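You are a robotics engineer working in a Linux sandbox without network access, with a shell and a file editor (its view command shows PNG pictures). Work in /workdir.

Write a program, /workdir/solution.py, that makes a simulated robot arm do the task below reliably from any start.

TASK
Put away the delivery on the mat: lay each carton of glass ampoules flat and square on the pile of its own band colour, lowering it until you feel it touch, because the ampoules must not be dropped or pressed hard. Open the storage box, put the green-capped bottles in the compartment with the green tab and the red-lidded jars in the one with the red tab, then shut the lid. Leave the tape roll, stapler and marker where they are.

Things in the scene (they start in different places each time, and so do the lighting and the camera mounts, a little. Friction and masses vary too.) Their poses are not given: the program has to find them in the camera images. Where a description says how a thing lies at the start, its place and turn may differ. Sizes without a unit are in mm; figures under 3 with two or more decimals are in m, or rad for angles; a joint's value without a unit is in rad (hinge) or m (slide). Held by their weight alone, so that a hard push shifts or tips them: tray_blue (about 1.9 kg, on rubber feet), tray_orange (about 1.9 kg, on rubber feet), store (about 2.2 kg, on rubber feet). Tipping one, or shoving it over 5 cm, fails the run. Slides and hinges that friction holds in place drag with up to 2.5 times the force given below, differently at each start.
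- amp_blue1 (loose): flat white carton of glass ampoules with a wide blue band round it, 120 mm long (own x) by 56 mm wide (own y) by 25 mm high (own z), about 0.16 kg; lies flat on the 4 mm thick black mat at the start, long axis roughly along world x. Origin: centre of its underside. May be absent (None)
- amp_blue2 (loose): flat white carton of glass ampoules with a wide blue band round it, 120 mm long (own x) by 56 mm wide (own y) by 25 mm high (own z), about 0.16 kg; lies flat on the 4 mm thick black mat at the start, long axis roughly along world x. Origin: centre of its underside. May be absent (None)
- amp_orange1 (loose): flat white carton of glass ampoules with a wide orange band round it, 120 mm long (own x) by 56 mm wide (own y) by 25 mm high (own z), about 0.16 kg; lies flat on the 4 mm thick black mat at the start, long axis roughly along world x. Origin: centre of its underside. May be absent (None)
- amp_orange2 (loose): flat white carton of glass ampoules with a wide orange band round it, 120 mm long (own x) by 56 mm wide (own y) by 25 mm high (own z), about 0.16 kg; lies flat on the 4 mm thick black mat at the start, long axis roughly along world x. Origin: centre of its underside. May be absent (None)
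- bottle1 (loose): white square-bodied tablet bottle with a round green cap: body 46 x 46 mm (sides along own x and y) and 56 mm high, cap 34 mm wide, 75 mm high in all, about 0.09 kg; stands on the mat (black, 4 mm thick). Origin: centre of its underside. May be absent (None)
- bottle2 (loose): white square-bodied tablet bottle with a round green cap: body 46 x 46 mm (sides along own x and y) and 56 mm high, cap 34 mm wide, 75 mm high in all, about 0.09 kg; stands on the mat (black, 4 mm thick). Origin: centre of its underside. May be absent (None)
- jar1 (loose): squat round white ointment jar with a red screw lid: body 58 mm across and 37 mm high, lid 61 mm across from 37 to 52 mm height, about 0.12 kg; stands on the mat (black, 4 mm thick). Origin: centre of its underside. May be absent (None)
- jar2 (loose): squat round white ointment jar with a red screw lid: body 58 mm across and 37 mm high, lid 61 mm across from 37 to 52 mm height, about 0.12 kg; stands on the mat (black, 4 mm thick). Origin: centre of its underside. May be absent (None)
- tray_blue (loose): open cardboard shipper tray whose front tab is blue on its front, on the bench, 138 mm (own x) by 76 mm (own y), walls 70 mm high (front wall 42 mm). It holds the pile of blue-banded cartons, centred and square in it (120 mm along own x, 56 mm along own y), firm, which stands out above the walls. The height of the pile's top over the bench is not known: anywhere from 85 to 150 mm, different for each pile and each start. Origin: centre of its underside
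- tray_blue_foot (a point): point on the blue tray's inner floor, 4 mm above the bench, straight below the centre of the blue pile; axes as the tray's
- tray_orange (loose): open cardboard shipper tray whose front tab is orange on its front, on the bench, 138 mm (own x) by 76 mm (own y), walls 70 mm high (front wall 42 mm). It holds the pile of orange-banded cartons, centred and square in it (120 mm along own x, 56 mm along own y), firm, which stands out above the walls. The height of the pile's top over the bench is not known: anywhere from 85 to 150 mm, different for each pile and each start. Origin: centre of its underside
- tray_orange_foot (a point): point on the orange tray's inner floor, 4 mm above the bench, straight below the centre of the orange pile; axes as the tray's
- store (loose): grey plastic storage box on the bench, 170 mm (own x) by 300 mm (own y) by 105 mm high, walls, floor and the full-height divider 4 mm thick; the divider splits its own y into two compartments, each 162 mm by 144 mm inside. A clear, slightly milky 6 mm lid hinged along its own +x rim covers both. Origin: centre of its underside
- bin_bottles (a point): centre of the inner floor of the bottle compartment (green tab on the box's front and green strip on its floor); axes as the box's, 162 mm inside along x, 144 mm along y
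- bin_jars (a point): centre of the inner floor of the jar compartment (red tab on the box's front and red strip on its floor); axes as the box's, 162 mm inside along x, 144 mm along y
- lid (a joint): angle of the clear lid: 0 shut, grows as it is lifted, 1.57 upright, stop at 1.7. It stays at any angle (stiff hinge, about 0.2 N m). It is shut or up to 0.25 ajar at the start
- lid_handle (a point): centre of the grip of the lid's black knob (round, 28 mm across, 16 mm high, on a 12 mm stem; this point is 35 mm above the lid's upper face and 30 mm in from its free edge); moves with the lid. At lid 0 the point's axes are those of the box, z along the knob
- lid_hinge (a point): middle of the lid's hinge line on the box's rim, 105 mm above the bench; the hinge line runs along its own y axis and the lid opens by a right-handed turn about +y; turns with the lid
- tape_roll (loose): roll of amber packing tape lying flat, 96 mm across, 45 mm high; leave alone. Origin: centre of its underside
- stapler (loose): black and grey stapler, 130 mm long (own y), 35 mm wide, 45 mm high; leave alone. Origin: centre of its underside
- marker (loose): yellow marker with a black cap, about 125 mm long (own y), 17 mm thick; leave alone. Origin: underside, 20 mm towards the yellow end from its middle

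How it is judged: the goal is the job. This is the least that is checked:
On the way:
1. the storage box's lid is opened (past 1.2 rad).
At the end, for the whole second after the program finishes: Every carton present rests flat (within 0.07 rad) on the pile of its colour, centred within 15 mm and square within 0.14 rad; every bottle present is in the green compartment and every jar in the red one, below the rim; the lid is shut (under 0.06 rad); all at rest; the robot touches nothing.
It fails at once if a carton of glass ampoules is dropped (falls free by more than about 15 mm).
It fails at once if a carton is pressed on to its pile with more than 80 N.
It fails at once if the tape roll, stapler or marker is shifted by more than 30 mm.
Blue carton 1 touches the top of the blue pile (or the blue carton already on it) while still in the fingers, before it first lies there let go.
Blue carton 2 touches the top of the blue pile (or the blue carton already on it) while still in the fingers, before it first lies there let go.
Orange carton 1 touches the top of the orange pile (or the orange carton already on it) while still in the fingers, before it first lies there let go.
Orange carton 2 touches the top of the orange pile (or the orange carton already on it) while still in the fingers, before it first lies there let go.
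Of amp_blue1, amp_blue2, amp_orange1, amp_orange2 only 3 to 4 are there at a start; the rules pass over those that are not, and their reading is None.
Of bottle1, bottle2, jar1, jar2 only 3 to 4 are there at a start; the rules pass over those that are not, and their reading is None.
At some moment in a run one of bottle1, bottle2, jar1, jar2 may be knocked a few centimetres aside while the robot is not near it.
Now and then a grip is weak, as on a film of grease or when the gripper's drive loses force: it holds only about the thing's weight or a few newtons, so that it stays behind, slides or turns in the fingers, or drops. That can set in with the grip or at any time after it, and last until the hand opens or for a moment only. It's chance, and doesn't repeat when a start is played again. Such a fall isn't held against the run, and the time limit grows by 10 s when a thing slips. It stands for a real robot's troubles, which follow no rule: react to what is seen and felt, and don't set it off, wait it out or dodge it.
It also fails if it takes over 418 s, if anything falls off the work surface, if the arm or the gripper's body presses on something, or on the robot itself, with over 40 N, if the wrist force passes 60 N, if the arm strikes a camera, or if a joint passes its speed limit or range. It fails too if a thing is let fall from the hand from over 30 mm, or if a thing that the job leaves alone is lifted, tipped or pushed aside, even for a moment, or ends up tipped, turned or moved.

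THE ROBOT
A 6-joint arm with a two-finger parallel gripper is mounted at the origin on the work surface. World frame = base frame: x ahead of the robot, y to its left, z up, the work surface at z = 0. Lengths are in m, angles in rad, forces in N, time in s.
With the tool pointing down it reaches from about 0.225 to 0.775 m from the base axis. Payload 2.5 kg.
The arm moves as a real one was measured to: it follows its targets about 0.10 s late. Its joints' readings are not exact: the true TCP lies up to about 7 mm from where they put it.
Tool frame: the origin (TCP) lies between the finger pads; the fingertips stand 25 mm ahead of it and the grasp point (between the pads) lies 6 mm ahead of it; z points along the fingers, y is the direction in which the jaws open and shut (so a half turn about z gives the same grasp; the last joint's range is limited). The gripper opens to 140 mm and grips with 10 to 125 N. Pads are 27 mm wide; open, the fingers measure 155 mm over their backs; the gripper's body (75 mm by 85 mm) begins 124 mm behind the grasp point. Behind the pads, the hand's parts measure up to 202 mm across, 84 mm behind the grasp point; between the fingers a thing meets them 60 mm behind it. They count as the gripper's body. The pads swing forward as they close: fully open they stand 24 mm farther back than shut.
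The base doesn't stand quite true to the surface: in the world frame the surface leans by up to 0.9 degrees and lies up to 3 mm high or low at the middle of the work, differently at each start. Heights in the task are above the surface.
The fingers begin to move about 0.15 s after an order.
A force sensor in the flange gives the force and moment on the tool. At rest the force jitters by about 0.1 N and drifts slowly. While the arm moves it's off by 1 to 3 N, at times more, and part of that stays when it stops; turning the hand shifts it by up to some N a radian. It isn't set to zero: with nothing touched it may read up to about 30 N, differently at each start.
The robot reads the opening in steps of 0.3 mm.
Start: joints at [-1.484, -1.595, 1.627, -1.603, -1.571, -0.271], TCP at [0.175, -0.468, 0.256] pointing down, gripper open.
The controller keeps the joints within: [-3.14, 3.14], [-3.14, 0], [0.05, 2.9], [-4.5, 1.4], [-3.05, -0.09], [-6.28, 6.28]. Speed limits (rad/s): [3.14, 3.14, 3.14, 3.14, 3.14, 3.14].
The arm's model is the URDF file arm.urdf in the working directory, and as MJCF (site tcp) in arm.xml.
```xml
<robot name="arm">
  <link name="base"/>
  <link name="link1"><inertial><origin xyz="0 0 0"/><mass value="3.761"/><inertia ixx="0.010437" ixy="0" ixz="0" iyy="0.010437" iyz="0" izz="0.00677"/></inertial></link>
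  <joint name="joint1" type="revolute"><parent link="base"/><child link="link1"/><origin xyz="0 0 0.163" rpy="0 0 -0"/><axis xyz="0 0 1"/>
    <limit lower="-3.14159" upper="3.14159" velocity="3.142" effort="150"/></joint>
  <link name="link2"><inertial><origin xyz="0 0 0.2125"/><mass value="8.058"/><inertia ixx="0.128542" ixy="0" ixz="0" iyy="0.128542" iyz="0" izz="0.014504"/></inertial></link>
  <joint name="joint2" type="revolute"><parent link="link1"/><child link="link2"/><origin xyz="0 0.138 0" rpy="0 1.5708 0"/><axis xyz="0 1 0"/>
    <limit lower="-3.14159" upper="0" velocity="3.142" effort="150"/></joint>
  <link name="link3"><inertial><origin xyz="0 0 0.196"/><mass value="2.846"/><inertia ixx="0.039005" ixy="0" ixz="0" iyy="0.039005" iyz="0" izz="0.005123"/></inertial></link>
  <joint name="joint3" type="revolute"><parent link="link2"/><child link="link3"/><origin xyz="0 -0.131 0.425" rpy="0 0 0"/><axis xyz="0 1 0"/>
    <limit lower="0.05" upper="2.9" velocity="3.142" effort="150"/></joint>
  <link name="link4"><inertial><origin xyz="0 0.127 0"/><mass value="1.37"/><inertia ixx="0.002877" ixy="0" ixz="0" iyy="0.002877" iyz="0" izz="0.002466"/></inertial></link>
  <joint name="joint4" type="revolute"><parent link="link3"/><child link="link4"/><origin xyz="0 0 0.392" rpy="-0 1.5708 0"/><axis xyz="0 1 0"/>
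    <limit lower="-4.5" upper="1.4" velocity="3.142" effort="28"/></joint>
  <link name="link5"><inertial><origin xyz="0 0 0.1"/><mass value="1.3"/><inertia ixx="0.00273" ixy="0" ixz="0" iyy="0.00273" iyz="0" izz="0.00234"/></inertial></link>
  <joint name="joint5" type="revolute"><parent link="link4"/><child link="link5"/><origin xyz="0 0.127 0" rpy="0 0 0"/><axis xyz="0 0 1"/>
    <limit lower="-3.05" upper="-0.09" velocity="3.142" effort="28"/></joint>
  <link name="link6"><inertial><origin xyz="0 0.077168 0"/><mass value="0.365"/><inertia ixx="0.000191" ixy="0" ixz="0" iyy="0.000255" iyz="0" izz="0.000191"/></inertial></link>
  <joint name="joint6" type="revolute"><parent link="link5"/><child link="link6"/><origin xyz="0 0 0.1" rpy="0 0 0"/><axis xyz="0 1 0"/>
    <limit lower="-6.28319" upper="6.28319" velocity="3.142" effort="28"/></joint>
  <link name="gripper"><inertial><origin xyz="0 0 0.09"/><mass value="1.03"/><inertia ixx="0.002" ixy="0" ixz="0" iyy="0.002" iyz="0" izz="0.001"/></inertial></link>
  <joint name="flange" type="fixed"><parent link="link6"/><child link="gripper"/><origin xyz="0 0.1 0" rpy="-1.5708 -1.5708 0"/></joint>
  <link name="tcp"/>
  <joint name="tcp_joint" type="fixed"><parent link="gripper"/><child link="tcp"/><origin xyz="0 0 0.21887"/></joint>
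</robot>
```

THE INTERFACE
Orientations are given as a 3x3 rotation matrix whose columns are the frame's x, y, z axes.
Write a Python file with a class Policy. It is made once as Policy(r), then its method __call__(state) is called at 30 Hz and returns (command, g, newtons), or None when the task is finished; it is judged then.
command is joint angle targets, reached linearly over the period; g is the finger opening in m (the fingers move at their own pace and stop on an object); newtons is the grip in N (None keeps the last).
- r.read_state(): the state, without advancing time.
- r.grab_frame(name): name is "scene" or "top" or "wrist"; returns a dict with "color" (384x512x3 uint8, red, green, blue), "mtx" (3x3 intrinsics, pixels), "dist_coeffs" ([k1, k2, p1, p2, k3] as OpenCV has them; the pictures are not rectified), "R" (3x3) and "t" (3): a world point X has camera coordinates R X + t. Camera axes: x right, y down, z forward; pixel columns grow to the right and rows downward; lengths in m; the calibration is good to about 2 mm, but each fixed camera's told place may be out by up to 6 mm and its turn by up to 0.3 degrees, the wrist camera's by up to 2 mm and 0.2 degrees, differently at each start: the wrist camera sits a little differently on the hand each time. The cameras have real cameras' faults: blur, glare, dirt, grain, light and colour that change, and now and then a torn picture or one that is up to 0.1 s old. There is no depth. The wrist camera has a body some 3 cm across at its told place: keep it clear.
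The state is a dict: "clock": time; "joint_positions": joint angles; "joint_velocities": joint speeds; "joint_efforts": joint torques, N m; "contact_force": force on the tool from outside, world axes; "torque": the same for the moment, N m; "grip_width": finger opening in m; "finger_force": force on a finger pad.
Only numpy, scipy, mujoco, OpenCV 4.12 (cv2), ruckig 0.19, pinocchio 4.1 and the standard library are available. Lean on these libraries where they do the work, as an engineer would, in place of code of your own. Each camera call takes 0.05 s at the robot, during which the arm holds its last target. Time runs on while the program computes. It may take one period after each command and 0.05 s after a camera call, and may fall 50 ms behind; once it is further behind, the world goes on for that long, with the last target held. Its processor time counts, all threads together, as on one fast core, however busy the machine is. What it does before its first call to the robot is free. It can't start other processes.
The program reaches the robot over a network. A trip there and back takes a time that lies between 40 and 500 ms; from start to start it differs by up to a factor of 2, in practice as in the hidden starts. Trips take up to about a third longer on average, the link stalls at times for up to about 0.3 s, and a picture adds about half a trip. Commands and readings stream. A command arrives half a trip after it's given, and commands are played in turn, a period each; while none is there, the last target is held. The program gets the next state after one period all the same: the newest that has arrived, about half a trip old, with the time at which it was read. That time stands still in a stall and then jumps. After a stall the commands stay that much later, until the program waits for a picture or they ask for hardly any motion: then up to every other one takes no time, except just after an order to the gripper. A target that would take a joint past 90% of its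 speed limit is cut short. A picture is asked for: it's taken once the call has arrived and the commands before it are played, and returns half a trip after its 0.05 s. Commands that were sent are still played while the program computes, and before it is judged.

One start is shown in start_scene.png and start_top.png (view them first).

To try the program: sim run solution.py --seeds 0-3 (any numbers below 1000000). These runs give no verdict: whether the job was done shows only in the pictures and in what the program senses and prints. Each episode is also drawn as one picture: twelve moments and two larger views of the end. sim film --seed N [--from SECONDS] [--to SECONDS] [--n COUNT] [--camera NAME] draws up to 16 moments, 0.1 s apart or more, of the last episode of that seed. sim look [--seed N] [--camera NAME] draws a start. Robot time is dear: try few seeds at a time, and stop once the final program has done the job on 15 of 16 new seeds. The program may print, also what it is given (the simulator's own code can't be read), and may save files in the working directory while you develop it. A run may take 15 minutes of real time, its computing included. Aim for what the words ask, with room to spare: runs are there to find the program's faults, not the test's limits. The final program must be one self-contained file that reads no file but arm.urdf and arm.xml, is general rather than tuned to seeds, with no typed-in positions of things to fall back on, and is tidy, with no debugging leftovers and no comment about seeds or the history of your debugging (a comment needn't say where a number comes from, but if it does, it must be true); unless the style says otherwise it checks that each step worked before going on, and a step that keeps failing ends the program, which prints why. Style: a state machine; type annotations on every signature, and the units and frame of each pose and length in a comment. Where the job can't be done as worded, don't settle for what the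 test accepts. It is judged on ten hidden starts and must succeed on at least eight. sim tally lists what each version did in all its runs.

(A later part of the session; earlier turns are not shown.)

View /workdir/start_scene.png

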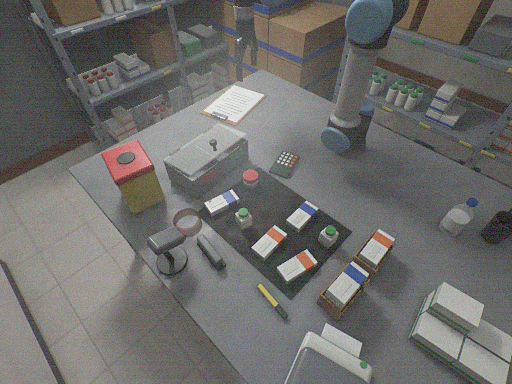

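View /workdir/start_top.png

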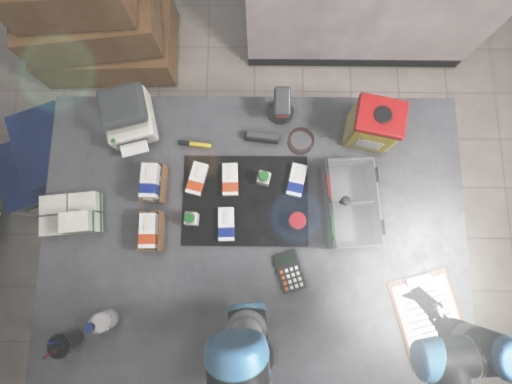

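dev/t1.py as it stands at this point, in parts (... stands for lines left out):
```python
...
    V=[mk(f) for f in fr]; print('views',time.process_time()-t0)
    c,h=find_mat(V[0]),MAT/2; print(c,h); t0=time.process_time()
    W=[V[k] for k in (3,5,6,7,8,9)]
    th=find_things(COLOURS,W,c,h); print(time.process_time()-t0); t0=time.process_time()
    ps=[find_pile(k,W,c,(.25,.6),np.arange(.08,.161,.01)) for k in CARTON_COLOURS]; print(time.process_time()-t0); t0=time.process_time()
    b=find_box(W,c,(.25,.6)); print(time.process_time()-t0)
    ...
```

```bash
cd /workdir; python - <<'E'
s=open('dev/part1.py').read()
def rep(a,b):
    global s
    assert s.count(a)==1,a
    s=s.replace(a,b)
a=s.index("def fit_at_spot"); b=s.index("def knob_pose")
s=s[:a]+'''def fit_at_spot(shape: Shape, spot: Array, views: Sequence[View], slack: float,
                height_spread: float) -> Thing:
    """The best pose of a shape whose coloured patch is within slack (m) of spot (m, world)."""
    sparse = shape.edges.only(slice(None, None, 2 if shape.symmetry > np.pi else 1))
    places = plan_grid(spot, (slack, slack), 0.006).reshape(-1, 3)
    trials = []
    for yaw in np.arange(0, max(shape.symmetry, 0.1), np.pi / 15):
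        rot = turn(EZ, yaw)
        scores = match(sparse, rot, places - rot @ shape.spot, views, 0.006)
        trials.append((scores.max(), yaw, places[scores.argmax()] - rot @ shape.spot))
    trials.sort(key=lambda trial: -trial[0])
    return max((fit(shape, pos, yaw, views, height_spread) for _, yaw, pos in trials[:2]),
               key=lambda thing: thing.score)


def distinct(things: Iterable[Thing], least: float = MIN_SCORE) -> list[Thing]:
    """Things that score at least least, best first, less those inside a better one."""
    kept: list[Thing] = []
    for thing in sorted(things, key=lambda thing: -thing.score):
        if thing.score > least and not any(
                (np.abs(other.local(thing.pos)[:2]) < other.shape.size[:2] / 2 + 0.012).all()
                for other in kept):
            kept.append(thing)
    return kept


def find_things(colours: Iterable[Tone], views: Sequence[View], centre: Array,
                half: Sequence[float] | Array, height: Callable[[Array], float],
                tumbled: bool = False) -> list[Thing]:
    """Things within half (m, world x and y) of centre (m, world).

    height gives the level (m, world) of what they stand on at a place. With tumbled,
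    they are also looked for on their sides and upside down.
    """
    found = []
    for colour in colours:
        for shape in RESTING[colour] if tumbled else RESTING[colour][:1]:
            slack = 0.006 if shape is RESTING[colour][0] else 0.012 if shape.symmetry else 0.036
            for spot in colour_spots(colour, views, centre, half, [height(centre) + shape.spot[2]], 4):
                spot[2] = height(spot) + shape.spot[2]
                found.append(fit_at_spot(shape, spot, views, slack, 0.003))
    return distinct(found)


def fit_pile(pile: Thing, views: Sequence[View], rises: Array) -> Thing:
    """Refit a pile's top carton, trying it higher by each of rises (m) and a little aside."""
    rot = turn(EZ, pile.yaw)
    places = np.array([plan_grid(pile.pos + rise * EZ, (0.012, 0.012), 0.004) for rise in rises]).reshape(-1, 3)
    best = places[match(pile.shape.edges, rot, places, views, 0.004).argmax()]
    return fit(pile.shape, best, pile.yaw, views, 0.01)


def find_pile(colour: Tone, views: Sequence[View], areas: Iterable[tuple[Array, Sequence[float]]],
              tops: Array) -> Thing | None:
    """The top carton of a pile whose upper face is at one of tops (m, world).

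    areas are the centres (m, world) and half sizes (m) of the places to search.
    """
    rough = distinct((fit_at_spot(PILES[colour], spot, views, 0.012, 0.01) for centre, half in areas
                      for spot in colour_spots(colour, views, centre, half, tops, 3)), 0.2)
    found = distinct(fit_pile(pile, views, tops - pile.top) for pile in rough[:2])
    return found[0] if found else None


def find_box(views: Sequence[View], areas: Iterable[tuple[Array, Sequence[float]]]) -> Thing | None:
    """The storage box; areas are centres (m, world) and half sizes (m) to seek its red tab in."""
    spots = [spot for centre, half in areas
             for spot in colour_spots(Tone.RED, views, centre, half, [BOXES[0].spot[2]], 3)]
    found = distinct((fit_at_spot(shape, spot, views, 0.012, 0.004) for spot in spots for shape in BOXES),
                     MIN_BOX_SCORE)
    return found[0] if found else None


'''+s[b:]
rep("MIN_SCORE = 0.42        # least match of a thing's coloured edges\n","MIN_SCORE = 0.42        # least match for a thing to count as seen\nMIN_BOX_SCORE = 0.22    # the box's markings are seldom all in sight at once\n")
s+='''

def hand_points(opening: float) -> Array:
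    """Points (m, tool frame) on the outside of the fingers, the body and the camera."""
    tip, pad = tips_ahead(opening), opening / 2
    # Cross-sections: distance behind the fingertips, half thickness in x, half width in y.
    sections = [(0.0, 0.0135, pad + 0.0075), (0.025, 0.0135, pad + 0.0075), (0.048, 0.0135, pad + 0.009),
                (0.060, 0.0135, pad + 0.018), (0.072, 0.019, pad + 0.031), (0.110, 0.019, max(pad + 0.031, 0.06))]
    fingers = [[x, side * y, tip - back] for back, half, width in sections
               for x in (-half, 0, half) for y in (pad, (pad + width) / 2, width) for side in (-1, 1)]
    body = [[x, y, z] for x in (-0.0375, 0.0375) for y in (-0.0425, 0.0425) for z in (-0.118, -0.2)]
    return np.concatenate([fingers, body, CAMERA + circle(0.04, 6) + 0.02 * EZ])


@dataclass(frozen=True)
class Block:
    """An obstacle: an upright prism over a rectangle with rounded corners."""
    centre: Array       # m, world; its z is the height of the top
    yaw: float          # rad
    size: Array         # m, along its own x and y
    radius: float = 0.0  # m, of the corners

    def plan_distance(self, points: Array) -> Array:
        """Distance (m) in the plan from world points to its outline, negative inside."""
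        beyond = np.abs((points - self.centre) @ turn(EZ, self.yaw))[..., :2] - self.size[:2] / 2 + self.radius
        return np.linalg.norm(np.maximum(beyond, 0), axis=-1) + np.minimum(beyond.max(axis=-1), 0) - self.radius

    def distance(self, points: Array) -> Array:
        """Distance (m) from world points to the block, negative inside."""
        return np.maximum(self.plan_distance(points), points[..., 2] - self.centre[2])


def block_of(thing: Thing) -> Block:
    size = thing.shape.size
    return Block(thing.at(size[2] * EZ), thing.yaw, size, 0.0 if thing.shape.symmetry else size[0] / 2)


def box_blocks(box: Thing, lid_angle: float) -> list[Block]:
    """The box's walls and divider, and its lid at lid_angle (rad)."""
    (length, width, height), lid = BOX, BOX[0] * np.array([np.cos(lid_angle), np.sin(lid_angle)])
    slabs = [((x, 0, height), (WALL, width)) for x in (-(length - WALL) / 2, (length - WALL) / 2)]
    slabs += [((0, y, height), (length, WALL)) for y in (-(width - WALL) / 2, 0, (width - WALL) / 2)]
    slabs.append(((HINGE[0] - lid[0] / 2 + 0.003, 0, height + lid[1] + 0.006), (abs(lid[0]) + 0.006, width)))
    return [Block(box.at(top), box.yaw, np.array(size)) for top, size in slabs]


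def clearance(points: Array, blocks: Iterable[Block]) -> float:
    """The least distance (m) from any of the world points to any of the blocks."""
    return min((float(block.distance(points).min()) for block in blocks), default=1.0)


def skyline(start: Array, end: Array, radius: float, blocks: Iterable[Block]) -> float:
    """Height (m, world) of the tallest block within radius (m) of a line in the plan."""
    line = np.linspace(start, end, 30)
    return max((block.centre[2] for block in blocks if block.plan_distance(line).min() < radius), default=0.0)
'''
rep("The file has four parts: outline models, vision, clearances, and the state machine.","The file has five parts: outline models, vision, clearances, the arm, and the state machine.")
open('dev/part1.py','w').write(s)
E
cat > dev/part2.py <<'E'


# --------------------------------------------------------------------------------------
# The arm
# --------------------------------------------------------------------------------------

PERIOD = 1 / 30         # s
FAST = 0.40             # m/s, with an empty hand
CARRY = 0.30            # m/s, with a load
CAREFUL = 0.08          # m/s, between other things
CREEP = 0.010           # m/s, while feeling for contact
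TURN_RADIUS = 0.25      # m of travel that a radian of yaw counts as
TOUCH_FORCE = 4.0       # N, taken as contact
BUMP_FORCE = 12.0       # N, taken as a collision

Steps = Generator[None, None, Any]      # yields once per control period
Guard = Callable[[], bool]


class StepFailed(Exception):
    """A step did not work, but may when tried again."""


def progress(length: float, speed: float) -> Array:
    """Share of a path of the given length (m) covered after each period of a smooth move."""
    if length < 1e-5:
        return np.ones(1)
    wish, trajectory = ruckig.InputParameter(1), ruckig.Trajectory(1)
    wish.target_position = [length]
    wish.max_velocity, wish.max_acceleration, wish.max_jerk = [speed], [0.9], [5.0]
    ruckig.Ruckig(1).calculate(wish, trajectory)
    times = np.linspace(0, trajectory.duration, int(trajectory.duration / PERIOD) + 2)[1:]
    return np.array([trajectory.at_time(t)[0][0] for t in times]) / length


def within_reach(pos: Array) -> Array:
    """The TCP place (m, world), drawn in towards the base if the elbow would straighten."""
    wrist_over_shoulder = pos[2] + 0.319 - 0.163
    limit = np.hypot(np.sqrt(0.80 ** 2 - wrist_over_shoulder ** 2) + 0.1, 0.134)
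    radius = np.hypot(*pos[:2])
    return np.array([*pos[:2] * np.clip(radius, 0.27, limit) / radius, pos[2]])


class Arm:
    """Turns hand motions into joint and finger targets, and reads the sensors."""

    def __init__(self, robot: Any) -> None:
        self.robot = robot
        self.model = mujoco.MjModel.from_xml_path("arm.xml")
        self.data = mujoco.MjData(self.model)
        self.state: dict[str, Any] = robot.read_state()
        self.joints = np.array(self.state["joint_positions"])   # rad, commanded
        self.pos, rot = self.forward(self.joints)               # m, world: commanded TCP
        self.yaw = float(np.arctan2(rot[1, 0], rot[0, 0]))      # rad, commanded
        self.opening = OPEN                                     # m, commanded
        self.grip_force = 20.0                                  # N

    @property
    def width(self) -> float:
        """The measured opening (m)."""
        return self.state["grip_width"]

    @property
    def force(self) -> Array:
        """The force on the tool (N, world axes), with the sensor's offset in it."""
        return np.array(self.state["contact_force"])

    @property
    def measured_pos(self) -> Array:
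        """The TCP (m, world) at the time of the latest readings."""
        return self.forward(self.state["joint_positions"])[0]

    def forward(self, joints: Array) -> tuple[Array, Array]:
        """The TCP's place (m, world) and orientation."""
        self.data.qpos[:] = joints
        mujoco.mj_kinematics(self.model, self.data)
        return self.data.site_xpos[0].copy(), self.data.site_xmat[0].reshape(3, 3).copy()

    def inverse(self, pos: Array, yaw: float) -> Array:
        """Joint angles near the present ones for a TCP place (m, world) and yaw (rad)."""
        joints, jacobian, wanted = self.joints.copy(), np.zeros((6, 6)), pointing_down(yaw)
        for _ in range(20):
            here, rot = self.forward(joints)
            error = np.r_[pos - here, Rotation.from_matrix(wanted @ rot.T).as_rotvec()]
            if np.abs(error).max() < 1e-5 and joints[2] > 0.1:
                return joints
            mujoco.mj_comPos(self.model, self.data)
            mujoco.mj_jacSite(self.model, self.data, jacobian[:3], jacobian[3:], 0)
            joints += np.clip(np.linalg.lstsq(jacobian, error, rcond=1e-3)[0], -0.2, 0.2)
        raise StepFailed(f"{np.round(pos, 3)} is out of reach")

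    def step(self, pos: Array, yaw: float) -> Steps:
        """Command a nearby pose (m, rad, world), over several periods if the joints need it."""
        target = self.inverse(pos, yaw)
        periods = int(np.abs(target - self.joints).max() / (2.2 * PERIOD)) + 1
        self.pos, self.yaw = pos, yaw
        for self.joints in np.linspace(self.joints, target, periods + 1)[1:]:
            yield

    def move(self, pos: Array, yaw: float | None = None, speed: float = FAST,
             guard: Guard | None = None) -> Steps:
        """Go straight to a pose (m, rad, world). Returns False if the guard stopped it."""
        start, start_yaw = self.pos, self.yaw
        swing = 0.0 if yaw is None else yaw - start_yaw
        for share in progress(max(np.linalg.norm(pos - start), abs(swing) * TURN_RADIUS), speed):
            if guard is not None and guard():
                return False
            yield from self.step(start + share * (pos - start), start_yaw + share * swing)
        return True

    def move_to_height(self, z: float, speed: float = FAST, guard: Guard | None = None) -> Steps:
        """Go straight up or down to a TCP height (m, world)."""
        return (yield from self.move(np.array([*self.pos[:2], z]), None, speed, guard))

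    def wait(self, seconds: float) -> Steps:
        for _ in range(round(seconds / PERIOD)):
            yield

    def settle(self) -> Steps:
        """Wait until the readings show that the arm has caught up with its commands."""
        for _ in range(60):
            if np.abs(self.state["joint_positions"] - self.joints).max() < 6e-4:
                return
            yield

    def force_at_rest(self) -> Steps:
        """Settle, and return the mean force reading (N, world axes)."""
        yield from self.settle()
        readings = []
        for _ in range(4):
            yield
            readings.append(self.force)
        return np.mean(readings, axis=0)

    def descend(self, z: float, speed: float) -> Steps:
        """Go down to a TCP height (m, world); on a bump, come back up and fail."""
        top, zero = self.pos[2], (yield from self.force_at_rest())

        def bumped() -> bool:
            return np.linalg.norm(self.force - zero) > BUMP_FORCE

        yield from self.move_to_height(z + 0.02, speed, bumped)
        if (yield from self.move_to_height(z, 0.03, bumped)):
            yield from self.settle()
        if bumped():
            yield from self.move_to_height(top, CAREFUL)
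            raise StepFailed("the hand met something on its way down")

    def feel_down(self, lowest: float, abort: Guard) -> Steps:
        """Creep down until something bears the load. Returns False if nothing did by lowest (m)."""
        zero = yield from self.force_at_rest()
        while self.pos[2] > lowest and not abort():
            if self.force[2] - zero[2] > TOUCH_FORCE:
                # Readings are late: take back what was commanded past the point of contact.
                yield from self.move_to_height(self.measured_pos[2], CAREFUL)
                if (yield from self.force_at_rest())[2] - zero[2] > 0.5 * TOUCH_FORCE:
                    return True
            lead = self.measured_pos[2] - self.pos[2]
            yield from self.step(self.pos - EZ * CREEP * PERIOD * (lead < 0.005), self.yaw)
        return False

    def set_fingers(self, opening: float) -> Steps:
        """Open or narrow the fingers (m) and wait until they are there."""
        self.opening = opening
        for _ in range(90):
            if abs(self.width - opening) < 0.002:
                return
            yield

    def grip(self, newtons: float) -> Steps:
        """Close the fingers, and return the opening (m) at which they come to rest."""
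        start, widths = self.width, []
        self.opening, self.grip_force = 0.0, newtons
        for _ in range(120):
            yield
            widths.append((self.state["clock"], self.width))
            earlier = [width for clock, width in widths if clock < self.state["clock"] - 0.2]
            if earlier and earlier[-1] < start - 0.002 and abs(earlier[-1] - self.width) < 0.0005:
                break
        return self.width

    def picture(self) -> Steps:
        """Hold still and return the wrist camera's View, with the hand masked out."""
        yield from self.wait(0.27)
        frame = self.robot.grab_frame("wrist")
        rot = pointing_down(self.yaw)
        return View(frame, [part @ rot.T + self.pos for part in hand_parts(self.opening)])


# --------------------------------------------------------------------------------------
# The state machine
# --------------------------------------------------------------------------------------

SWEEP_HEIGHT = 0.34     # m, world: TCP height for surveys; clears the open lid
LOOK_HEIGHT = 0.14      # m: TCP over the underside of a thing that is looked at closely
BOX_HEIGHT = 0.26       # m: TCP over the bench for looking at the box
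HEADROOM = 0.028        # m: between a load and whatever it passes over or is lowered to
LID_UP = 1.62           # rad
SLOT_X = 0.038          # m, box frame: the two places in a compartment, fore and aft
HOLD_FORCE = 20.0       # N
KNOB_FORCE = 12.0       # N, light enough for the knob to pivot between the pads
MAX_TRIES = 4           # failures in a row of one step


class State(Enum):
    SURVEY = auto()
    CHOOSE = auto()
    OPEN_LID = auto()
    SHUT_LID = auto()
    PICK = auto()
    STORE = auto()
    STACK = auto()
    SEARCH = auto()
    DONE = auto()


@dataclass
class Load:
    """What the hand holds."""
    shape: Shape
    width: float    # m, the opening at the grip
    hang: float     # m, how far its underside is below the TCP


class Policy:
    """Surveys the bench, fills the box, shuts it, stacks the cartons and checks the mat."""

    def __init__(self, r: Any) -> None:
        self.arm = Arm(r)
        self.mat = np.zeros(3)                      # m, world: centre of its upper face
        self.slope = np.zeros(3)                    # of the bench, along world x and y
        self.box: Thing | None = None
        self.lid_angle = 0.0                        # rad
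        self.bases: dict[Tone, Thing] = {}          # each pile's top carton at the start
        self.piles: dict[Tone, Thing] = {}          # each pile's top carton now
        self.things: list[Thing] = []               # known, and not in the hand or on a pile
        self.delivered: Counter[Tone] = Counter()
        self.stacked: Counter[Tone] = Counter()
        self.target: Thing | None = None
        self.load: Load | None = None
        self.fruitless_searches = 0
        self.mat_checked = False
        self.steps = self.run()

    def __call__(self, state: dict[str, Any]) -> tuple[Array, float, float] | None:
        self.arm.state = state
        try:
            next(self.steps)
        except StopIteration:
            return None
        return self.arm.joints, self.arm.opening, self.arm.grip_force

    def say(self, text: str) -> None:
        print(f"{self.arm.state['clock']:6.1f} s  {text}")

    def run(self) -> Steps:
        """Run each state's handler, which returns the next state or raises StepFailed."""
        handlers = {State.SURVEY: self.survey, State.CHOOSE: self.choose, State.OPEN_LID: self.open_lid,
                    State.SHUT_LID: self.shut_lid, State.PICK: self.pick, State.STORE: self.store,
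                    State.STACK: self.stack, State.SEARCH: self.search}
        state, failures = State.SURVEY, Counter()
        while state is not State.DONE:
            try:
                following = yield from handlers[state]()
                failures[state] = 0
            except StepFailed as reason:
                failures[state] += 1
                self.say(f"{state.name} failed: {reason}")
                if failures[state] >= MAX_TRIES:
                    self.say(f"stopping: {state.name} failed {MAX_TRIES} times in a row")
                    return
                following = state if state is State.SURVEY or self.load else State.CHOOSE
            state = following

    # ---- What is known -----------------------------------------------------------------

    def mat_level(self, pos: Array) -> float:
        """Height (m, world) of the plane of the mat's upper face at a place (m, world)."""
        return float(self.mat[2] + self.slope @ (pos - self.mat))

    def ground(self, pos: Array) -> float:
        """Height (m, world) of the mat, the box's floor or the bench at a place (m, world)."""
        if self.in_box(pos):
            return self.box.pos[2] + WALL
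        on_mat = (np.abs(pos - self.mat)[:2] < MAT[:2] / 2 + 0.01).all()
        return self.mat_level(pos) - (0.0 if on_mat else MAT[2])

    def in_box(self, pos: Array) -> bool:
        return self.box is not None and bool((np.abs(self.box.local(pos)[:2]) < BOX[:2] / 2).all())

    def bin_y(self, colour: Tone) -> float:
        """Centre (m, box frame y) of the compartment for a colour."""
        return self.box.shape.spot[1] * (1 if colour is Tone.RED else -1)

    def is_stored(self, thing: Thing) -> bool:
        colour = thing.shape.colour
        return (colour in CONTAINER_COLOURS and self.in_box(thing.pos)
                and self.box.local(thing.pos)[1] * self.bin_y(colour) > 0)

    def missing(self) -> Counter[Tone]:
        """Things of the delivery whose whereabouts are not known."""
        return self.delivered - self.stacked - Counter(thing.shape.colour for thing in self.things)

    def note(self, seen: Sequence[Thing]) -> None:
        """Take in sightings; each replaces the nearest known thing of its colour, if one is near."""
        seen = [thing for thing in seen if clearance(thing.pos, self.pile_blocks()) > 0]
        pairs = sorted(((np.linalg.norm(new.pos - old.pos), new, old) for new, old in product(seen, self.things)
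                        if new.shape.colour is old.shape.colour), key=lambda pair: pair[0])
        unpaired = list(seen)
        for distance, new, old in pairs:
            if distance < (0.03 if self.missing()[new.shape.colour] or self.in_box(new.pos) else 0.09) \
                    and new in unpaired and old in self.things:
                unpaired.remove(new)
                self.things[self.things.index(old)] = new
        self.things += unpaired

    def pile_blocks(self) -> list[Block]:
        return [Block(pile.at(CARTON[2] * EZ), pile.yaw, TRAY) for pile in self.piles.values()]

    def obstacles(self, but: Thing | None = None) -> list[Block]:
        return ([block_of(thing) for thing in self.things if thing is not but]
                + self.pile_blocks() + box_blocks(self.box, self.lid_angle)
                + [Block(knob_pose(self.box, self.lid_angle)[1] + 0.016 * EZ, 0.0, np.full(2, 0.035))])

    @property
    def box_yaw(self) -> float:
        """The hand's yaw (rad) at the box: jaws along the hinge, camera away from the lid."""
        return wrap(self.box.yaw + np.pi)

    # ---- Shared motions ------------------------------------------------------------------

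    def travel(self, pos: Array, yaw: float) -> Steps:
        """Take the empty hand over everything in its way to a pose (m, rad, world)."""
        arm, pos = self.arm, within_reach(pos)
        safe = 0.0
        if self.box is not None:
            blocks = self.obstacles()
            safe = max(skyline(arm.pos, pos, 0.035, blocks) + 0.045,      # under the fingertips
                       skyline(arm.pos, pos, 0.11, [b for b in blocks if b.centre[2] < 0.24]) + 0.045)
        if arm.pos[2] < safe - 0.005:
            yield from arm.move(within_reach(np.array([*arm.pos[:2], safe])))
        arm.opening = OPEN
        if pos[2] < safe - 0.005:
            yield from arm.move(within_reach(np.array([*pos[:2], safe])), yaw)
        yield from arm.move(pos, yaw)

    def look_from(self, pos: Array, yaw: float) -> Steps:
        """Return the View with the TCP at a pose (m, rad, world)."""
        yield from self.travel(pos, yaw)
        yield from self.arm.set_fingers(OPEN)
        return (yield from self.arm.picture())

    def look_over(self, point: Array, height: float, yaw: float, aside: Sequence[float] = (0, 0)) -> Steps:
        """Return the View with the camera over a point (m, world), moved aside (m, world x, y).

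        The TCP is at height (m, world) or, if things stand near, above them.
        """
        pos = np.array([*(point - pointing_down(yaw) @ CAMERA)[:2] + aside, height])
        if self.box is not None:
            pos[2] = max(height, skyline(pos, pos, 0.11, self.obstacles()) + 0.045)
        return (yield from self.look_from(pos, yaw))

    def sweep(self, stations: Iterable[tuple[float, float]]) -> Steps:
        """Return Views from high over stations (m, world x and y from the mat's centre)."""
        views = []
        for station in stations:
            views.append((yield from self.look_over(self.mat, SWEEP_HEIGHT, 0.0, station)))
        return views

    # ---- States: surveying and choosing ----------------------------------------------------

    def survey(self) -> Steps:
        """Find the mat, the delivery on it, and the box and the piles to either side of it."""
        self.box = None
        fixed = [View(self.arm.robot.grab_frame(name)) for name in ("top", "scene")]
        mat = find_mat(fixed[0])
        if mat is None:
            raise StepFailed("no mat in sight")
        self.mat, self.slope = mat, np.zeros(3)
        views = yield from self.sweep([(-0.13, 0.34), (0.03, 0.32), (0.03, 0.08), (-0.09, -0.06),
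                                       (0.02, -0.16), (-0.08, -0.34)])
        self.things = find_things(COLOURS, views, mat, MAT / 2, self.mat_level)
        self.fit_bench(views)
        sides = [(mat + side * (MAT[1] / 2 + 0.16) * EY - 0.07 * EX, (0.27, 0.14)) for side in (-1, 1)]
        tops = np.arange(PILE_TOPS[0] - 0.01, PILE_TOPS[1] + 0.015, 0.008)
        for colour in CARTON_COLOURS:
            pile = find_pile(colour, views + fixed, sides, tops)
            if pile is None:
                raise StepFailed(f"no pile of {NAMES[colour]}s in sight")
            self.piles[colour] = pile
        self.box = find_box(views + fixed, sides)
        if self.box is None:
            raise StepFailed("no storage box in sight")
        self.lid_angle = 0.25
        self.delivered = Counter(thing.shape.colour for thing in self.things)
        self.say("on the mat: " + ", ".join(f"{n} {NAMES[colour]}" for colour, n in self.delivered.items()))
        return State.CHOOSE

    def fit_bench(self, views: Sequence[View]) -> None:
        """Fit the mat's plane to the heights at which the things on it are seen."""
        things = [fit(thing.shape, thing.pos, thing.yaw, views, 0.01) for thing in self.things]
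        if len(things) < 3:
            raise StepFailed("hardly anything on the mat")
        places = np.array([thing.pos for thing in things])
        design = np.c_[np.ones(len(places)), (places - self.mat)[:, :2]]
        plane = optimize.least_squares(
            lambda p: np.r_[(design @ p - places[:, 2]) / 0.0015, p[1:] / 0.015],
            [np.median(places[:, 2]), 0, 0], loss="cauchy", x_scale=0.01).x
        self.mat, self.slope = np.array([*self.mat[:2], plane[0]]), np.array([*plane[1:], 0])

    def choose(self) -> Steps:
        """Decide what to do next. The tall things go first, out of the fingers' way."""
        yield
        pending = [thing for thing in self.things if not self.is_stored(thing)]
        tall = [thing for thing in pending if thing.shape.colour in CONTAINER_COLOURS]
        needs_box = tall or any(self.in_box(thing.pos) for thing in pending)
        if self.missing() and self.fruitless_searches < 2:
            return State.SEARCH
        if needs_box and self.lid_angle < 1.5:
            return State.OPEN_LID
        if not needs_box and self.lid_angle > 0.03:
            return State.SHUT_LID
        if pending:
            self.target = max(tall or pending, key=lambda thing: min(self.plan_grasp(thing)[0], 0.008)
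                              - 0.001 * thing.pos[1] * np.sign(self.mat[1] - self.box.pos[1]))
            return State.PICK
        if not self.mat_checked:
            return State.SEARCH
        lost = ", ".join(NAMES[colour] for colour in self.missing())
        self.say(f"stopping: could not find: {lost}" if lost else "everything is put away")
        return State.DONE

    def search(self) -> Steps:
        """Look over the whole bench for lost things or, at the end, over the mat for leftovers."""
        lost = list(self.missing())
        if lost and self.fruitless_searches < 2:
            stations = [(-0.12, -0.34), (0.0, -0.3), (0.04, -0.1), (-0.1, 0.0), (0.04, 0.14), (0.03, 0.34),
                        (-0.13, 0.3)]
            views = yield from self.sweep(stations if self.arm.pos[1] < self.mat[1] else stations[::-1])
            self.note(self.find_lost(lost, views, self.mat - 0.05 * EX, (0.28, 0.52)))
            self.fruitless_searches = self.fruitless_searches + 1 if self.missing() else 0
        else:
            views = yield from self.sweep([(0.02, 0.12), (-0.06, 0.0), (0.02, -0.12)])
            self.note(find_things(COLOURS, views, self.mat, MAT / 2, self.ground))
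            self.mat_checked = True
        return State.CHOOSE

    def find_lost(self, colours: Sequence[Tone], views: Sequence[View], centre: Array,
                  half: Sequence[float]) -> list[Thing]:
        """Things, however they lie, on the ground or on a carton, around centre (m, world)."""
        return distinct(thing for rise in (0.0, CARTON[2]) for thing in find_things(
            colours, views, centre, half, lambda pos: self.ground(pos) + rise, tumbled=True))

    # ---- States: the lid -------------------------------------------------------------------

    def refit_box(self, views: Sequence[View]) -> None:
        box = fit(self.box.shape, self.box.pos, self.box.yaw, views, 0.003)
        if np.linalg.norm(box.pos - self.box.pos) < 0.025:
            self.box = box

    def locate_knob(self, views: list[View]) -> Steps:
        """Look at the knob from close by, update the lid's angle, and return the knob's place."""
        knob = knob_pose(self.box, self.lid_angle)[1]
        height = knob[2] + 0.075
        for ahead in (-0.06, 0.0):
            pos = np.array([*knob[:2], height]) + turn(EZ, self.box_yaw) @ EX * ahead * (self.lid_angle < 1 or -1)
            views.append((yield from self.look_from(pos, self.box_yaw)))
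        found = find_knob(self.box, views[-3:])
        if found is None:
            raise StepFailed("the lid's knob is not in sight")
        self.lid_angle, knob = found
        return knob

    def swing_lid(self, knob: Array, goal: float) -> Steps:
        """Grip the knob (m, world) and lead it round the hinge to the angle goal (rad)."""
        arm, start = self.arm, self.lid_angle
        grasp = knob + (tips_ahead(KNOB_WIDTH) - 0.017) * EZ
        arm.opening = 0.055
        yield from arm.move(within_reach(grasp + 0.055 * EZ), self.box_yaw)
        yield from arm.set_fingers(0.055)
        yield from arm.move(grasp + 0.035 * EZ)
        yield from arm.descend(grasp[2], CAREFUL)
        width = yield from arm.grip(KNOB_FORCE)
        if abs(width - KNOB_WIDTH) < 0.006:
            zero = yield from arm.force_at_rest()
            offset = grasp - knob_pose(self.box, start)[1]
            for share in progress(abs(goal - start) * np.linalg.norm(KNOB), 0.06):
                if arm.width < width - 0.006 or np.linalg.norm(arm.force - zero) > 25:
                    break
                self.lid_angle = start + share * (goal - start)
                yield from arm.step(knob_pose(self.box, self.lid_angle)[1] + offset, arm.yaw)
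            yield from arm.settle()
        yield from arm.set_fingers(0.055)
        yield from arm.move(within_reach(arm.pos + 0.06 * EZ), None, 0.15)

    def open_lid(self) -> Steps:
        views = []
        if self.lid_angle < 0.5:
            for x in (-0.06, 0.10):
                views.append((yield from self.look_from(self.box.at([x, 0, BOX_HEIGHT]), self.box_yaw)))
            self.refit_box(views)
        knob = yield from self.locate_knob(views)
        yield from self.swing_lid(knob, LID_UP)
        self.read_lid([(yield from self.look_from(self.arm.pos + 0.015 * EZ, self.box_yaw))])
        if self.lid_angle < 1.5:
            raise StepFailed(f"the lid stands at only {self.lid_angle:.2f} rad")
        self.say(f"lid open at {self.lid_angle:.2f} rad")
        self.refit_box([(yield from self.look_from(self.box.at([0.025, 0, BOX_HEIGHT]), self.box_yaw))])
        return State.CHOOSE

    def shut_lid(self) -> Steps:
        knob = yield from self.locate_knob([])
        yield from self.swing_lid(knob, -0.01)
        yield from self.locate_knob([])
        if self.lid_angle > 0.03:
            raise StepFailed(f"the lid is still {self.lid_angle:.2f} rad ajar")
        self.say("lid shut")
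        return State.CHOOSE

    def read_lid(self, views: Sequence[View]) -> None:
        found = find_knob(self.box, views)
        if found is not None:
            self.lid_angle = found[0]

    # ---- States: picking -------------------------------------------------------------------

    def plan_grasp(self, thing: Thing) -> tuple[float, Array, float, float]:
        """The roomiest grasp: its clearance (m), TCP (m, world), yaw (rad) and opening (m)."""
        shape, blocks = thing.shape, self.obstacles(but=thing)
        if clearance(thing.pos - 0.005 * EZ, self.pile_blocks()) < 0.01:
            blocks = [block for block in blocks if block.plan_distance(thing.pos) > 0]
        width = shape.size[1]
        pos = thing.at([shape.grip_x, 0, shape.grip_z + tips_ahead(width)])
        usual = self.box_yaw / 2 if shape.colour in CONTAINER_COLOURS else 0.0
        step = min(shape.symmetry, np.pi) or np.pi / 12
        yaws = [wrap(thing.yaw + k * step - usual) + usual for k in range(round(2 * np.pi / step))]
        options = []
        for yaw, spare in product(yaws, (0.024, 0.018, 0.012)):
            points = hand_points(width + spare) @ pointing_down(yaw).T + pos
            room = min(clearance(points, blocks), spare / 2)
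            off_mat = max((np.abs(points[points[:, 2] < thing.pos[2] + 0.05] - self.mat)[:, :2] - MAT[:2] / 2).max(), 0)
            options.append((room - 0.001 * abs(yaw - usual) - 0.1 * off_mat, room, yaw, width + spare))
        _, room, yaw, opening = max(options)
        return room, pos, yaw, opening

    def locate_target(self) -> Steps:
        """Look at the target and its neighbours from close by, and return it as it now lies."""
        old, yaw = self.target, self.plan_grasp(self.target)[2]
        colour, height = old.shape.colour, old.pos[2] + old.shape.size[2] / 2 + LOOK_HEIGHT
        self.things.remove(old)
        self.things.append(stand_in := replace(old))
        views = [(yield from self.look_over(old.pos, height, yaw)),
                 (yield from self.look_over(old.pos, height, yaw, (pointing_down(yaw) @ CAMERA)[:2]))]
        seen = find_things(COLOURS, views, old.pos, (0.15, 0.15), self.ground)
        if not any(t.shape.colour is colour and np.linalg.norm(t.pos - old.pos) < 0.08 and t.score > 0.6
                   for t in seen):
            for side in (-1, 1):
                views.append((yield from self.look_over(old.pos, height + 0.04, yaw, (0.0, 0.12 * side))))
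            seen = distinct(seen + self.find_lost([colour], views, old.pos, (0.18, 0.18)))
        self.things.remove(stand_in)
        self.note(seen)
        candidates = [t for t in seen if t.shape.colour is colour and t in self.things and not self.is_stored(t)]
        nearest = min(candidates, key=lambda t: np.linalg.norm(t.pos - old.pos), default=None)
        if nearest is None or np.linalg.norm(nearest.pos - old.pos) > 0.03:
            raise StepFailed(f"the {NAMES[colour]} has moved")
        return nearest

    def pick(self) -> Steps:
        arm = self.arm
        thing = yield from self.locate_target()
        room, pos, yaw, opening = self.plan_grasp(thing)
        if room < 0:
            raise StepFailed(f"no room for the fingers round the {NAMES[thing.shape.colour]}")
        arm.opening = opening
        yield from arm.move(np.array([*pos[:2], arm.pos[2]]), yaw)
        yield from arm.move_to_height(max(thing.top, skyline(pos, pos, 0.05, self.obstacles())) + 0.04)
        yield from arm.set_fingers(opening)
        yield from arm.descend(pos[2], CAREFUL)
        width = yield from arm.grip(HOLD_FORCE)
        if abs(width - thing.shape.size[1]) > 0.007:
            yield from self.let_go(opening)
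            raise StepFailed(f"the fingers closed to {width * 1000:.0f} mm on the {NAMES[thing.shape.colour]}")
        self.things.remove(thing)
        self.target, self.load = thing, Load(thing.shape, width, pos[2] - thing.pos[2])
        return State.STACK if thing.shape.colour in CARTON_COLOURS else State.STORE

    def let_go(self, opening: float) -> Steps:
        """Open the fingers (m) and lift them straight out from among whatever is near."""
        arm = self.arm
        yield from arm.set_fingers(opening)
        self.load = None
        clear = max(skyline(arm.pos, arm.pos, 0.08, [b for b in self.obstacles() if b.centre[2] < 0.24]) + 0.045,
                    arm.pos[2] + 0.05)
        yield from arm.move(np.array([*arm.pos[:2], clear]), None, 0.2)

    # ---- States: carrying and setting down -------------------------------------------------

    def grip_changed(self) -> bool:
        return self.arm.width < self.load.width - 0.005

    def check_grip(self) -> Steps:
        """After a slip, allow for a load that hangs lower, or fail if it has gone."""
        arm, load = self.arm, self.load
        if not self.grip_changed():
            return
        where = arm.measured_pos
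        yield from arm.wait(0.8)
        if arm.width > 0.015:
            self.say(f"the {NAMES[load.shape.colour]} slid in the fingers")
            load.width, load.hang = arm.width, load.shape.size[2] + tips_ahead(arm.width)
            return
        self.things.append(Thing(load.shape, np.array([*where[:2], self.ground(where)]), arm.yaw, 0.0))
        yield from self.let_go(0.03)
        raise StepFailed(f"the {NAMES[load.shape.colour]} slipped out of the fingers")

    def carry(self, point: Array, yaw: float) -> Steps:
        """Take the load, as low as is safe, to above a point (m, world), ending at yaw (rad)."""
        arm = self.arm
        while True:
            blocks = [block for block in self.obstacles() if block.centre[2] < 0.24]
            radius = max(np.linalg.norm(self.load.shape.size[:2]) / 2, 0.05) + 0.02
            below = max(skyline(arm.pos, point, radius, blocks), self.ground(arm.pos), self.ground(point))
            height = max(below + HEADROOM + self.load.hang, arm.pos[2])
            if ((yield from arm.move_to_height(height, 0.15, self.grip_changed))
                    and (yield from arm.move(np.array([*point[:2], height]), yaw, CARRY, self.grip_changed))):
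                return
            yield from self.check_grip()

    def set_down(self, level: float) -> Steps:
        """Lower the load until it is felt to rest on a surface near level (m, world)."""
        arm = self.arm
        while True:
            yield from self.check_grip()
            rest = level + self.load.hang
            yield from arm.move_to_height(min(rest + HEADROOM - 0.005, arm.pos[2]), 0.12, self.grip_changed)
            lowest = level + self.load.shape.grip_z + tips_ahead(self.load.width) - 0.012
            if (yield from arm.feel_down(lowest, self.grip_changed)):
                return
            if not self.grip_changed():
                yield from arm.move_to_height(rest + HEADROOM, CAREFUL)
                raise StepFailed("felt nothing under the load")

    def plan_slot(self) -> Array:
        """Where (m, world) in its compartment the load is to stand."""
        load, blocks = self.load, self.obstacles()
        shape, rot = load.shape, pointing_down(self.box_yaw)
        outline = rectangle(*shape.size[:2]) if shape.symmetry else circle(shape.size[0])
        outline = np.concatenate([outline, (outline + np.roll(outline, 1, axis=0)) / 2, [np.zeros(3)]])
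        reach = [abs(shape.grip_x), 0, 0] * np.sign(outline)
        points = np.concatenate([(outline + reach) @ rot.T + 0.01 * EZ,
                                 hand_points(load.width + 0.012) @ rot.T + load.hang * EZ])
        centre = np.array([0, self.bin_y(shape.colour), WALL])

        def room(offset: tuple[float, float]) -> float:
            return clearance(points + self.box.at(centre + [*offset, 0]), blocks)

        best = max([(-SLOT_X, 0.0), (SLOT_X, 0.0)], key=room)
        if room(best) < 0.006:
            best = max(product(np.arange(-0.052, 0.053, 0.002), np.arange(-0.012, 0.013, 0.004)), key=room)
        return self.box.at(centre + [*best, 0])

    def store(self) -> Steps:
        """Stand the load in its compartment, and look that it is there."""
        arm, shape = self.arm, self.load.shape
        slot, y = self.plan_slot(), self.bin_y(shape.colour)
        if not self.in_box(arm.pos):
            yield from self.carry(self.box.at([-BOX[0] / 2 - 0.08, y, 0]), self.box_yaw)
        yield from self.carry(slot, self.box_yaw)
        yield from self.set_down(slot[2])
        yield from self.let_go(arm.width + 0.012)
        views, before = [], sum(self.is_stored(t) and t.shape.colour is shape.colour for t in self.things)
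        for x, aside in ((0.025, 0.0), (-0.01, -0.07), (0.025, -0.14)):
            pos = self.box.at([x, y + aside * np.sign(y), BOX_HEIGHT])
            views.append((yield from self.look_from(pos, self.box_yaw)))
            seen = find_things([shape.colour], views, self.box.at([0, y, 0]), (0.08, 0.08), self.ground,
                               tumbled=len(views) > 1 or shape is not RESTING[shape.colour][0])
            if sum(self.is_stored(thing) for thing in seen) > before:
                self.things = [t for t in self.things if not (self.is_stored(t) and t.shape.colour is shape.colour)]
                self.things += [thing for thing in seen if self.is_stored(thing)]
                self.say(f"{NAMES[shape.colour]} stored")
                return State.CHOOSE
        raise StepFailed(f"the {NAMES[shape.colour]} is not to be seen in its compartment")

    def look_at_pile(self, colour: Tone, low: float, high: float) -> Steps:
        """Return a pile's top carton, expected between low and high (m) above the known one."""
        pile, views = self.piles[colour], []
        tops = pile.top + np.arange(low, high + 0.001, 0.005)
        found = None
        for aside in ((0.045, 0.0), (-0.045, 0.0), (0.0, 0.1), (0.0, -0.1)):
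            views.append((yield from self.look_over(pile.pos, pile.top + 0.10, 0.0, aside)))
            if len(views) > 1:
                found = find_pile(colour, views, [(pile.pos, (0.07, 0.05))], tops)
                if found is not None and found.score > 0.55:
                    break
        if found is None:
            raise StepFailed(f"the pile of {NAMES[colour]}s is not in sight")
        return found

    def stack(self) -> Steps:
        """Lay the load on its pile, and look that it lies square there."""
        arm, colour = self.arm, self.load.shape.colour
        base, pile = self.bases[colour], self.piles[colour]
        yaw = arm.yaw + wrap(base.yaw - arm.yaw, np.pi)
        if np.linalg.norm((arm.pos - base.pos)[:2]) > 0.06:
            side = np.sign(self.mat[1] - base.pos[1])
            edge = max(side * other.pos[1] for other in self.piles.values()) + 0.135
            yield from self.carry(np.array([base.pos[0], side * edge, 0]), yaw)
        yield from self.carry(base.pos, yaw)
        yield from self.set_down(pile.top)
        yield from self.let_go(arm.width + 0.025)
        top = yield from self.look_at_pile(colour, -0.005, 0.035)
        if top.top < pile.top + CARTON[2] / 2:
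            raise StepFailed(f"the {NAMES[colour]} is not on its pile")
        off, askew = np.linalg.norm((top.pos - base.pos)[:2]), abs(wrap(top.yaw - base.yaw, np.pi))
        if off > 0.009 or askew > 0.08:
            self.things.append(replace(top, shape=RESTING[colour][0]))
            raise StepFailed(f"the {NAMES[colour]} lies {off * 1000:.0f} mm off and {askew:.2f} rad askew")
        self.piles[colour] = top
        self.stacked[colour] += 1
        self.say(f"{NAMES[colour]} stacked, {off * 1000:.1f} mm off and {askew:.3f} rad askew")
        return State.CHOOSE
E
python - <<'E'
s=open('/workdir/dev/part2.py').read()
def rep(a,b):
    global s
    assert s.count(a)==1,a
    s=s.replace(a,b)
rep("    SHUT_LID = auto()\n","    SHUT_LID = auto()\n    MEASURE_PILES = auto()\n")
rep("State.STACK: self.stack, State.SEARCH: self.search}","State.STACK: self.stack, State.SEARCH: self.search,\n                    State.MEASURE_PILES: self.measure_piles}")
rep("        if pending:\n            self.target","        if not tall and len(self.bases) < len(self.piles):\n            return State.MEASURE_PILES\n        if pending:\n            self.target")
rep("    def stack(self)",'''    def measure_piles(self) -> Steps:
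        """Measure each pile from close by before anything is laid on it."""
        for colour in self.piles:
            if colour not in self.bases:
                self.bases[colour] = self.piles[colour] = yield from self.look_at_pile(colour, -0.03, 0.03)
        return State.CHOOSE

    def stack(self)''')
open('/workdir/dev/part2.py','w').write(s)
E
sed -i 's/from scipy import ndimage/from scipy import ndimage, optimize/' dev/part1.py
cat dev/part1.py dev/part2.py > solution.py
cat > dev/hook.py <<'E'


# ---- dev hooks
import pickle, os, time
np.set_printoptions(precision=4,suppress=True,linewidth=150)
_P=Policy
def _d(t): return None if t is None else f"{t.shape.colour.name}{'' if t.shape in (RESTING[t.shape.colour][0],) else '*'} {t.pos} {t.yaw:.3f} s{t.score:.2f}"
def _d(t):
    if t is None: return 'None'
    k=[i for i,s in enumerate(RESTING[t.shape.colour]) if s is t.shape]
    return f"{t.shape.colour.name}{k} {t.pos} {t.yaw:.3f} s{t.score:.2f}"
_LOG=[]; _CUR=[None]
def _wrap(name,fmt):
    f=globals()[name]
    def g(*a,**k):
        t0=time.process_time(); r=f(*a,**k); p=_CUR[0]
        p.note_(f"{name} #{len(p.fr)} cpu{time.process_time()-t0:.2f} {fmt(r)}"); return r
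    globals()[name]=g
_wrap('find_things',lambda r:' | '.join(map(_d,r))); _wrap('find_pile',_d); _wrap('find_box',_d); _wrap('find_knob',str); _wrap('find_mat',str)
class _R:
    def __init__(s,r,p): s.r=r; s.p=p
    def read_state(s): return s.r.read_state()
    def grab_frame(s,n):
        f=s.r.grab_frame(n); a=s.p.arm
        s.p.fr.append(dict(f,name=n,q=a.joints.copy(),w=a.opening,clock=a.state['clock'])); return f
class Policy(_P):
    def __init__(s,r):
        s.fr=[]; s.log=[]; s.txt=[]; _CUR[0]=s
        super().__init__(_R(r,s)); s.id='%d'%(time.time()*100%1e8); print('id',s.id); s.n=0
        fd=s.arm.feel_down
        def feel(lowest,abort):
            i=len(s.log); r=yield from fd(lowest,abort)
            F=np.array([l[0]['contact_force'] for l in s.log[i:]]); z=F[min(12,len(F)-1)]
            s.note_(f"feel {r} above expected {1000*(s.arm.pos[2]-lowest-.012):.1f} peak {(F-z)[:,2].max():.1f} end {F[-1]-z}"); return r
        s.arm.feel_down=feel
    def note_(s,t): s.txt.append(f"{s.arm.state['clock']:6.1f}      {t}")
    def say(s,t): super().say(t); s.txt.append(f"{s.arm.state['clock']:6.1f} == {t}")
    def refit_box(s,v): super().refit_box(v); s.note_('box '+_d(s.box))
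    def plan_slot(s): r=super().plan_slot(); s.note_(f'slot {s.box.local(r)}'); return r
    def save(s):
        pickle.dump((s.fr,s.log),open(f'data/r{s.id}.pkl','wb')); open(f'data/r{s.id}.txt','w').write('\n'.join(s.txt)+'\n')
    def __call__(s,st):
        s.log.append((st,s.arm.pos.copy(),s.arm.opening)); s.n+=1
        try: r=super().__call__(st)
        except Exception: s.save(); raise
        if s.n%150==0:
            open(f'data/r{s.id}.txt','w').write('\n'.join(s.txt)+'\n')
        if r is None or s.n%1500==0: s.save()
        return r
E
cat > go <<'E'
#!/bin/bash
cd /workdir; cat solution.py dev/hook.py > dbg.py; sim run dbg.py --seeds $1
E
chmod +x go; time ./go 7; cat data/r*.txt
```

```text
seed 7: stopped at 428.01 s: out of time (428.01 s, 4.73 s of it while the program computed)
  peaks (forces smoothed over 0.04 s; joint_speed as a share of its limit): {'wrist_N': 53.16, 'joint_speed': 0.55}
  printed:
    id 22465298
      13.4 s  on the mat: 2 blue carton, 2 orange carton, 2 jar, 2 bottle
      39.0 s  lid open at 1.61 rad
      45.1 s  PICK failed: the bottle has moved
      67.2 s  bottle stored
     369.2 s  bottle stored
     398.0 s  jar stored
seed 7 drawn, picture: /workdir/pics/film_6_7.png
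1 run
   0.0      find_mat #2 cpu0.04 [0.54  0.03  0.004]
  13.4      find_things #8 cpu0.82 BLUE[0] [ 0.4635 -0.1458  0.0005] 0.134 s0.83 | ORANGE[0] [0.4688 0.0901 0.0041] -0.004 s0.82 | BLUE[0] [0.6146 0.0889 0.0068] -0.141 s0.81 | RED[0] [ 0.458  -0.0245  0.0045] -0.000 s0.79 | ORANGE[0] [0.629  0.2092 0.0094] -0.109 s0.78 | GREEN[0] [ 0.6363 -0.1507  0.0067] 0.995 s0.78 | GREEN[0] [ 0.6177 -0.0397  0.0066] 0.583 s0.76 | RED[0] [0.4581 0.2108 0.0062] -0.000 s0.75
  13.4      find_pile #8 cpu0.41 BLUE[] [0.5843 0.357  0.0904] 0.057 s0.80
  13.4      find_pile #8 cpu0.83 ORANGE[] [0.4147 0.3719 0.102 ] 0.080 s0.72
  13.4      find_box #8 cpu0.86 RED[] [ 0.4784 -0.3508  0.002 ] -1.672 s0.68
  13.4 == on the mat: 2 blue carton, 2 orange carton, 2 jar, 2 bottle
  20.5      box RED[] [ 0.4829 -0.3504  0.0028] -1.670 s0.54
  23.5      find_knob #12 cpu0.04 (0.18113886224632314, array([ 0.4845, -0.306 ,  0.1729]))
  39.0      find_knob #13 cpu0.02 (1.6098662111171849, array([ 0.4678, -0.4811,  0.2463]))
  39.0 == lid open at 1.61 rad
  41.4      box RED[] [ 0.483  -0.3502  0.0036] -1.672 s0.66
  45.1      find_things #16 cpu0.13 GREEN[0] [ 0.6188 -0.0361  0.0065] 0.568 s0.81 | RED[0] [ 0.4601 -0.023   0.0041] -0.000 s0.80 | GREEN[0] [ 0.5762 -0.1745  0.0048] 1.275 s0.80
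  45.1 == PICK failed: the bottle has moved
  48.6      find_things #18 cpu0.18 GREEN[0] [ 0.5777 -0.1754  0.0046] 1.271 s0.81 | RED[0] [ 0.4603 -0.0237  0.004 ] -0.000 s0.80 | BLUE[0] [ 0.4668 -0.1452  0.0036] 0.152 s0.77 | GREEN[0] [ 0.6198 -0.0375  0.0084] 0.584 s0.63
  53.6      slot [-0.038 -0.074  0.004]
  64.6      feel True above expected -6.4 peak 54.0 end [ 1.1777 -1.3053  1.8307]
  67.2      find_things #19 cpu0.01 GREEN[0] [ 0.4145 -0.3048  0.0066] -0.082 s0.83
  67.2 == bottle stored
  71.0      find_things #21 cpu0.14 GREEN[0] [ 0.6169 -0.0364  0.0083] 0.570 s0.83 | RED[0] [ 0.4569 -0.0231  0.0048] -0.000 s0.83 | BLUE[0] [0.6143 0.0919 0.01  ] -0.145 s0.81
  76.0      slot [ 0.038 -0.074  0.004]
 366.6      feel True above expected -6.5 peak 53.1 end [ 0.1332 -0.9642  2.7001]
 369.2      find_things #22 cpu0.02 GREEN[0] [ 0.4145 -0.3047  0.0065] 1.488 s0.83 | GREEN[0] [ 0.4065 -0.3814  0.0065] 1.478 s0.82
 369.2 == bottle stored
 373.1      find_things #24 cpu0.13 ORANGE[0] [0.472  0.0898 0.0076] 0.014 s0.77 | RED[0] [ 0.4588 -0.026   0.0063] -0.000 s0.68 | BLUE[0] [ 0.4657 -0.1478  0.0064] 0.148 s0.58
 378.0      slot [-0.038  0.074  0.004]
 395.3      feel True above expected -0.0 peak 38.2 end [-0.4853  0.4587  2.1233]
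 398.0      find_things #25 cpu0.01 RED[0] [ 0.5621 -0.3203  0.0073] -0.000 s0.55
 398.0 == jar stored
 402.4      find_things #27 cpu0.19 BLUE[0] [0.6127 0.0873 0.0097] -0.155 s0.80 | ORANGE[0] [0.6289 0.2088 0.0098] -0.120 s0.69 | RED[0] [0.4572 0.2096 0.009 ] 0.000 s0.67 | ORANGE[0] [0.4695 0.0883 0.0087] 0.017 s0.60
 407.2      slot [0.038 0.074 0.004]

real	7m5.208s
user	0m0.036s
sys	0m0.011s
```

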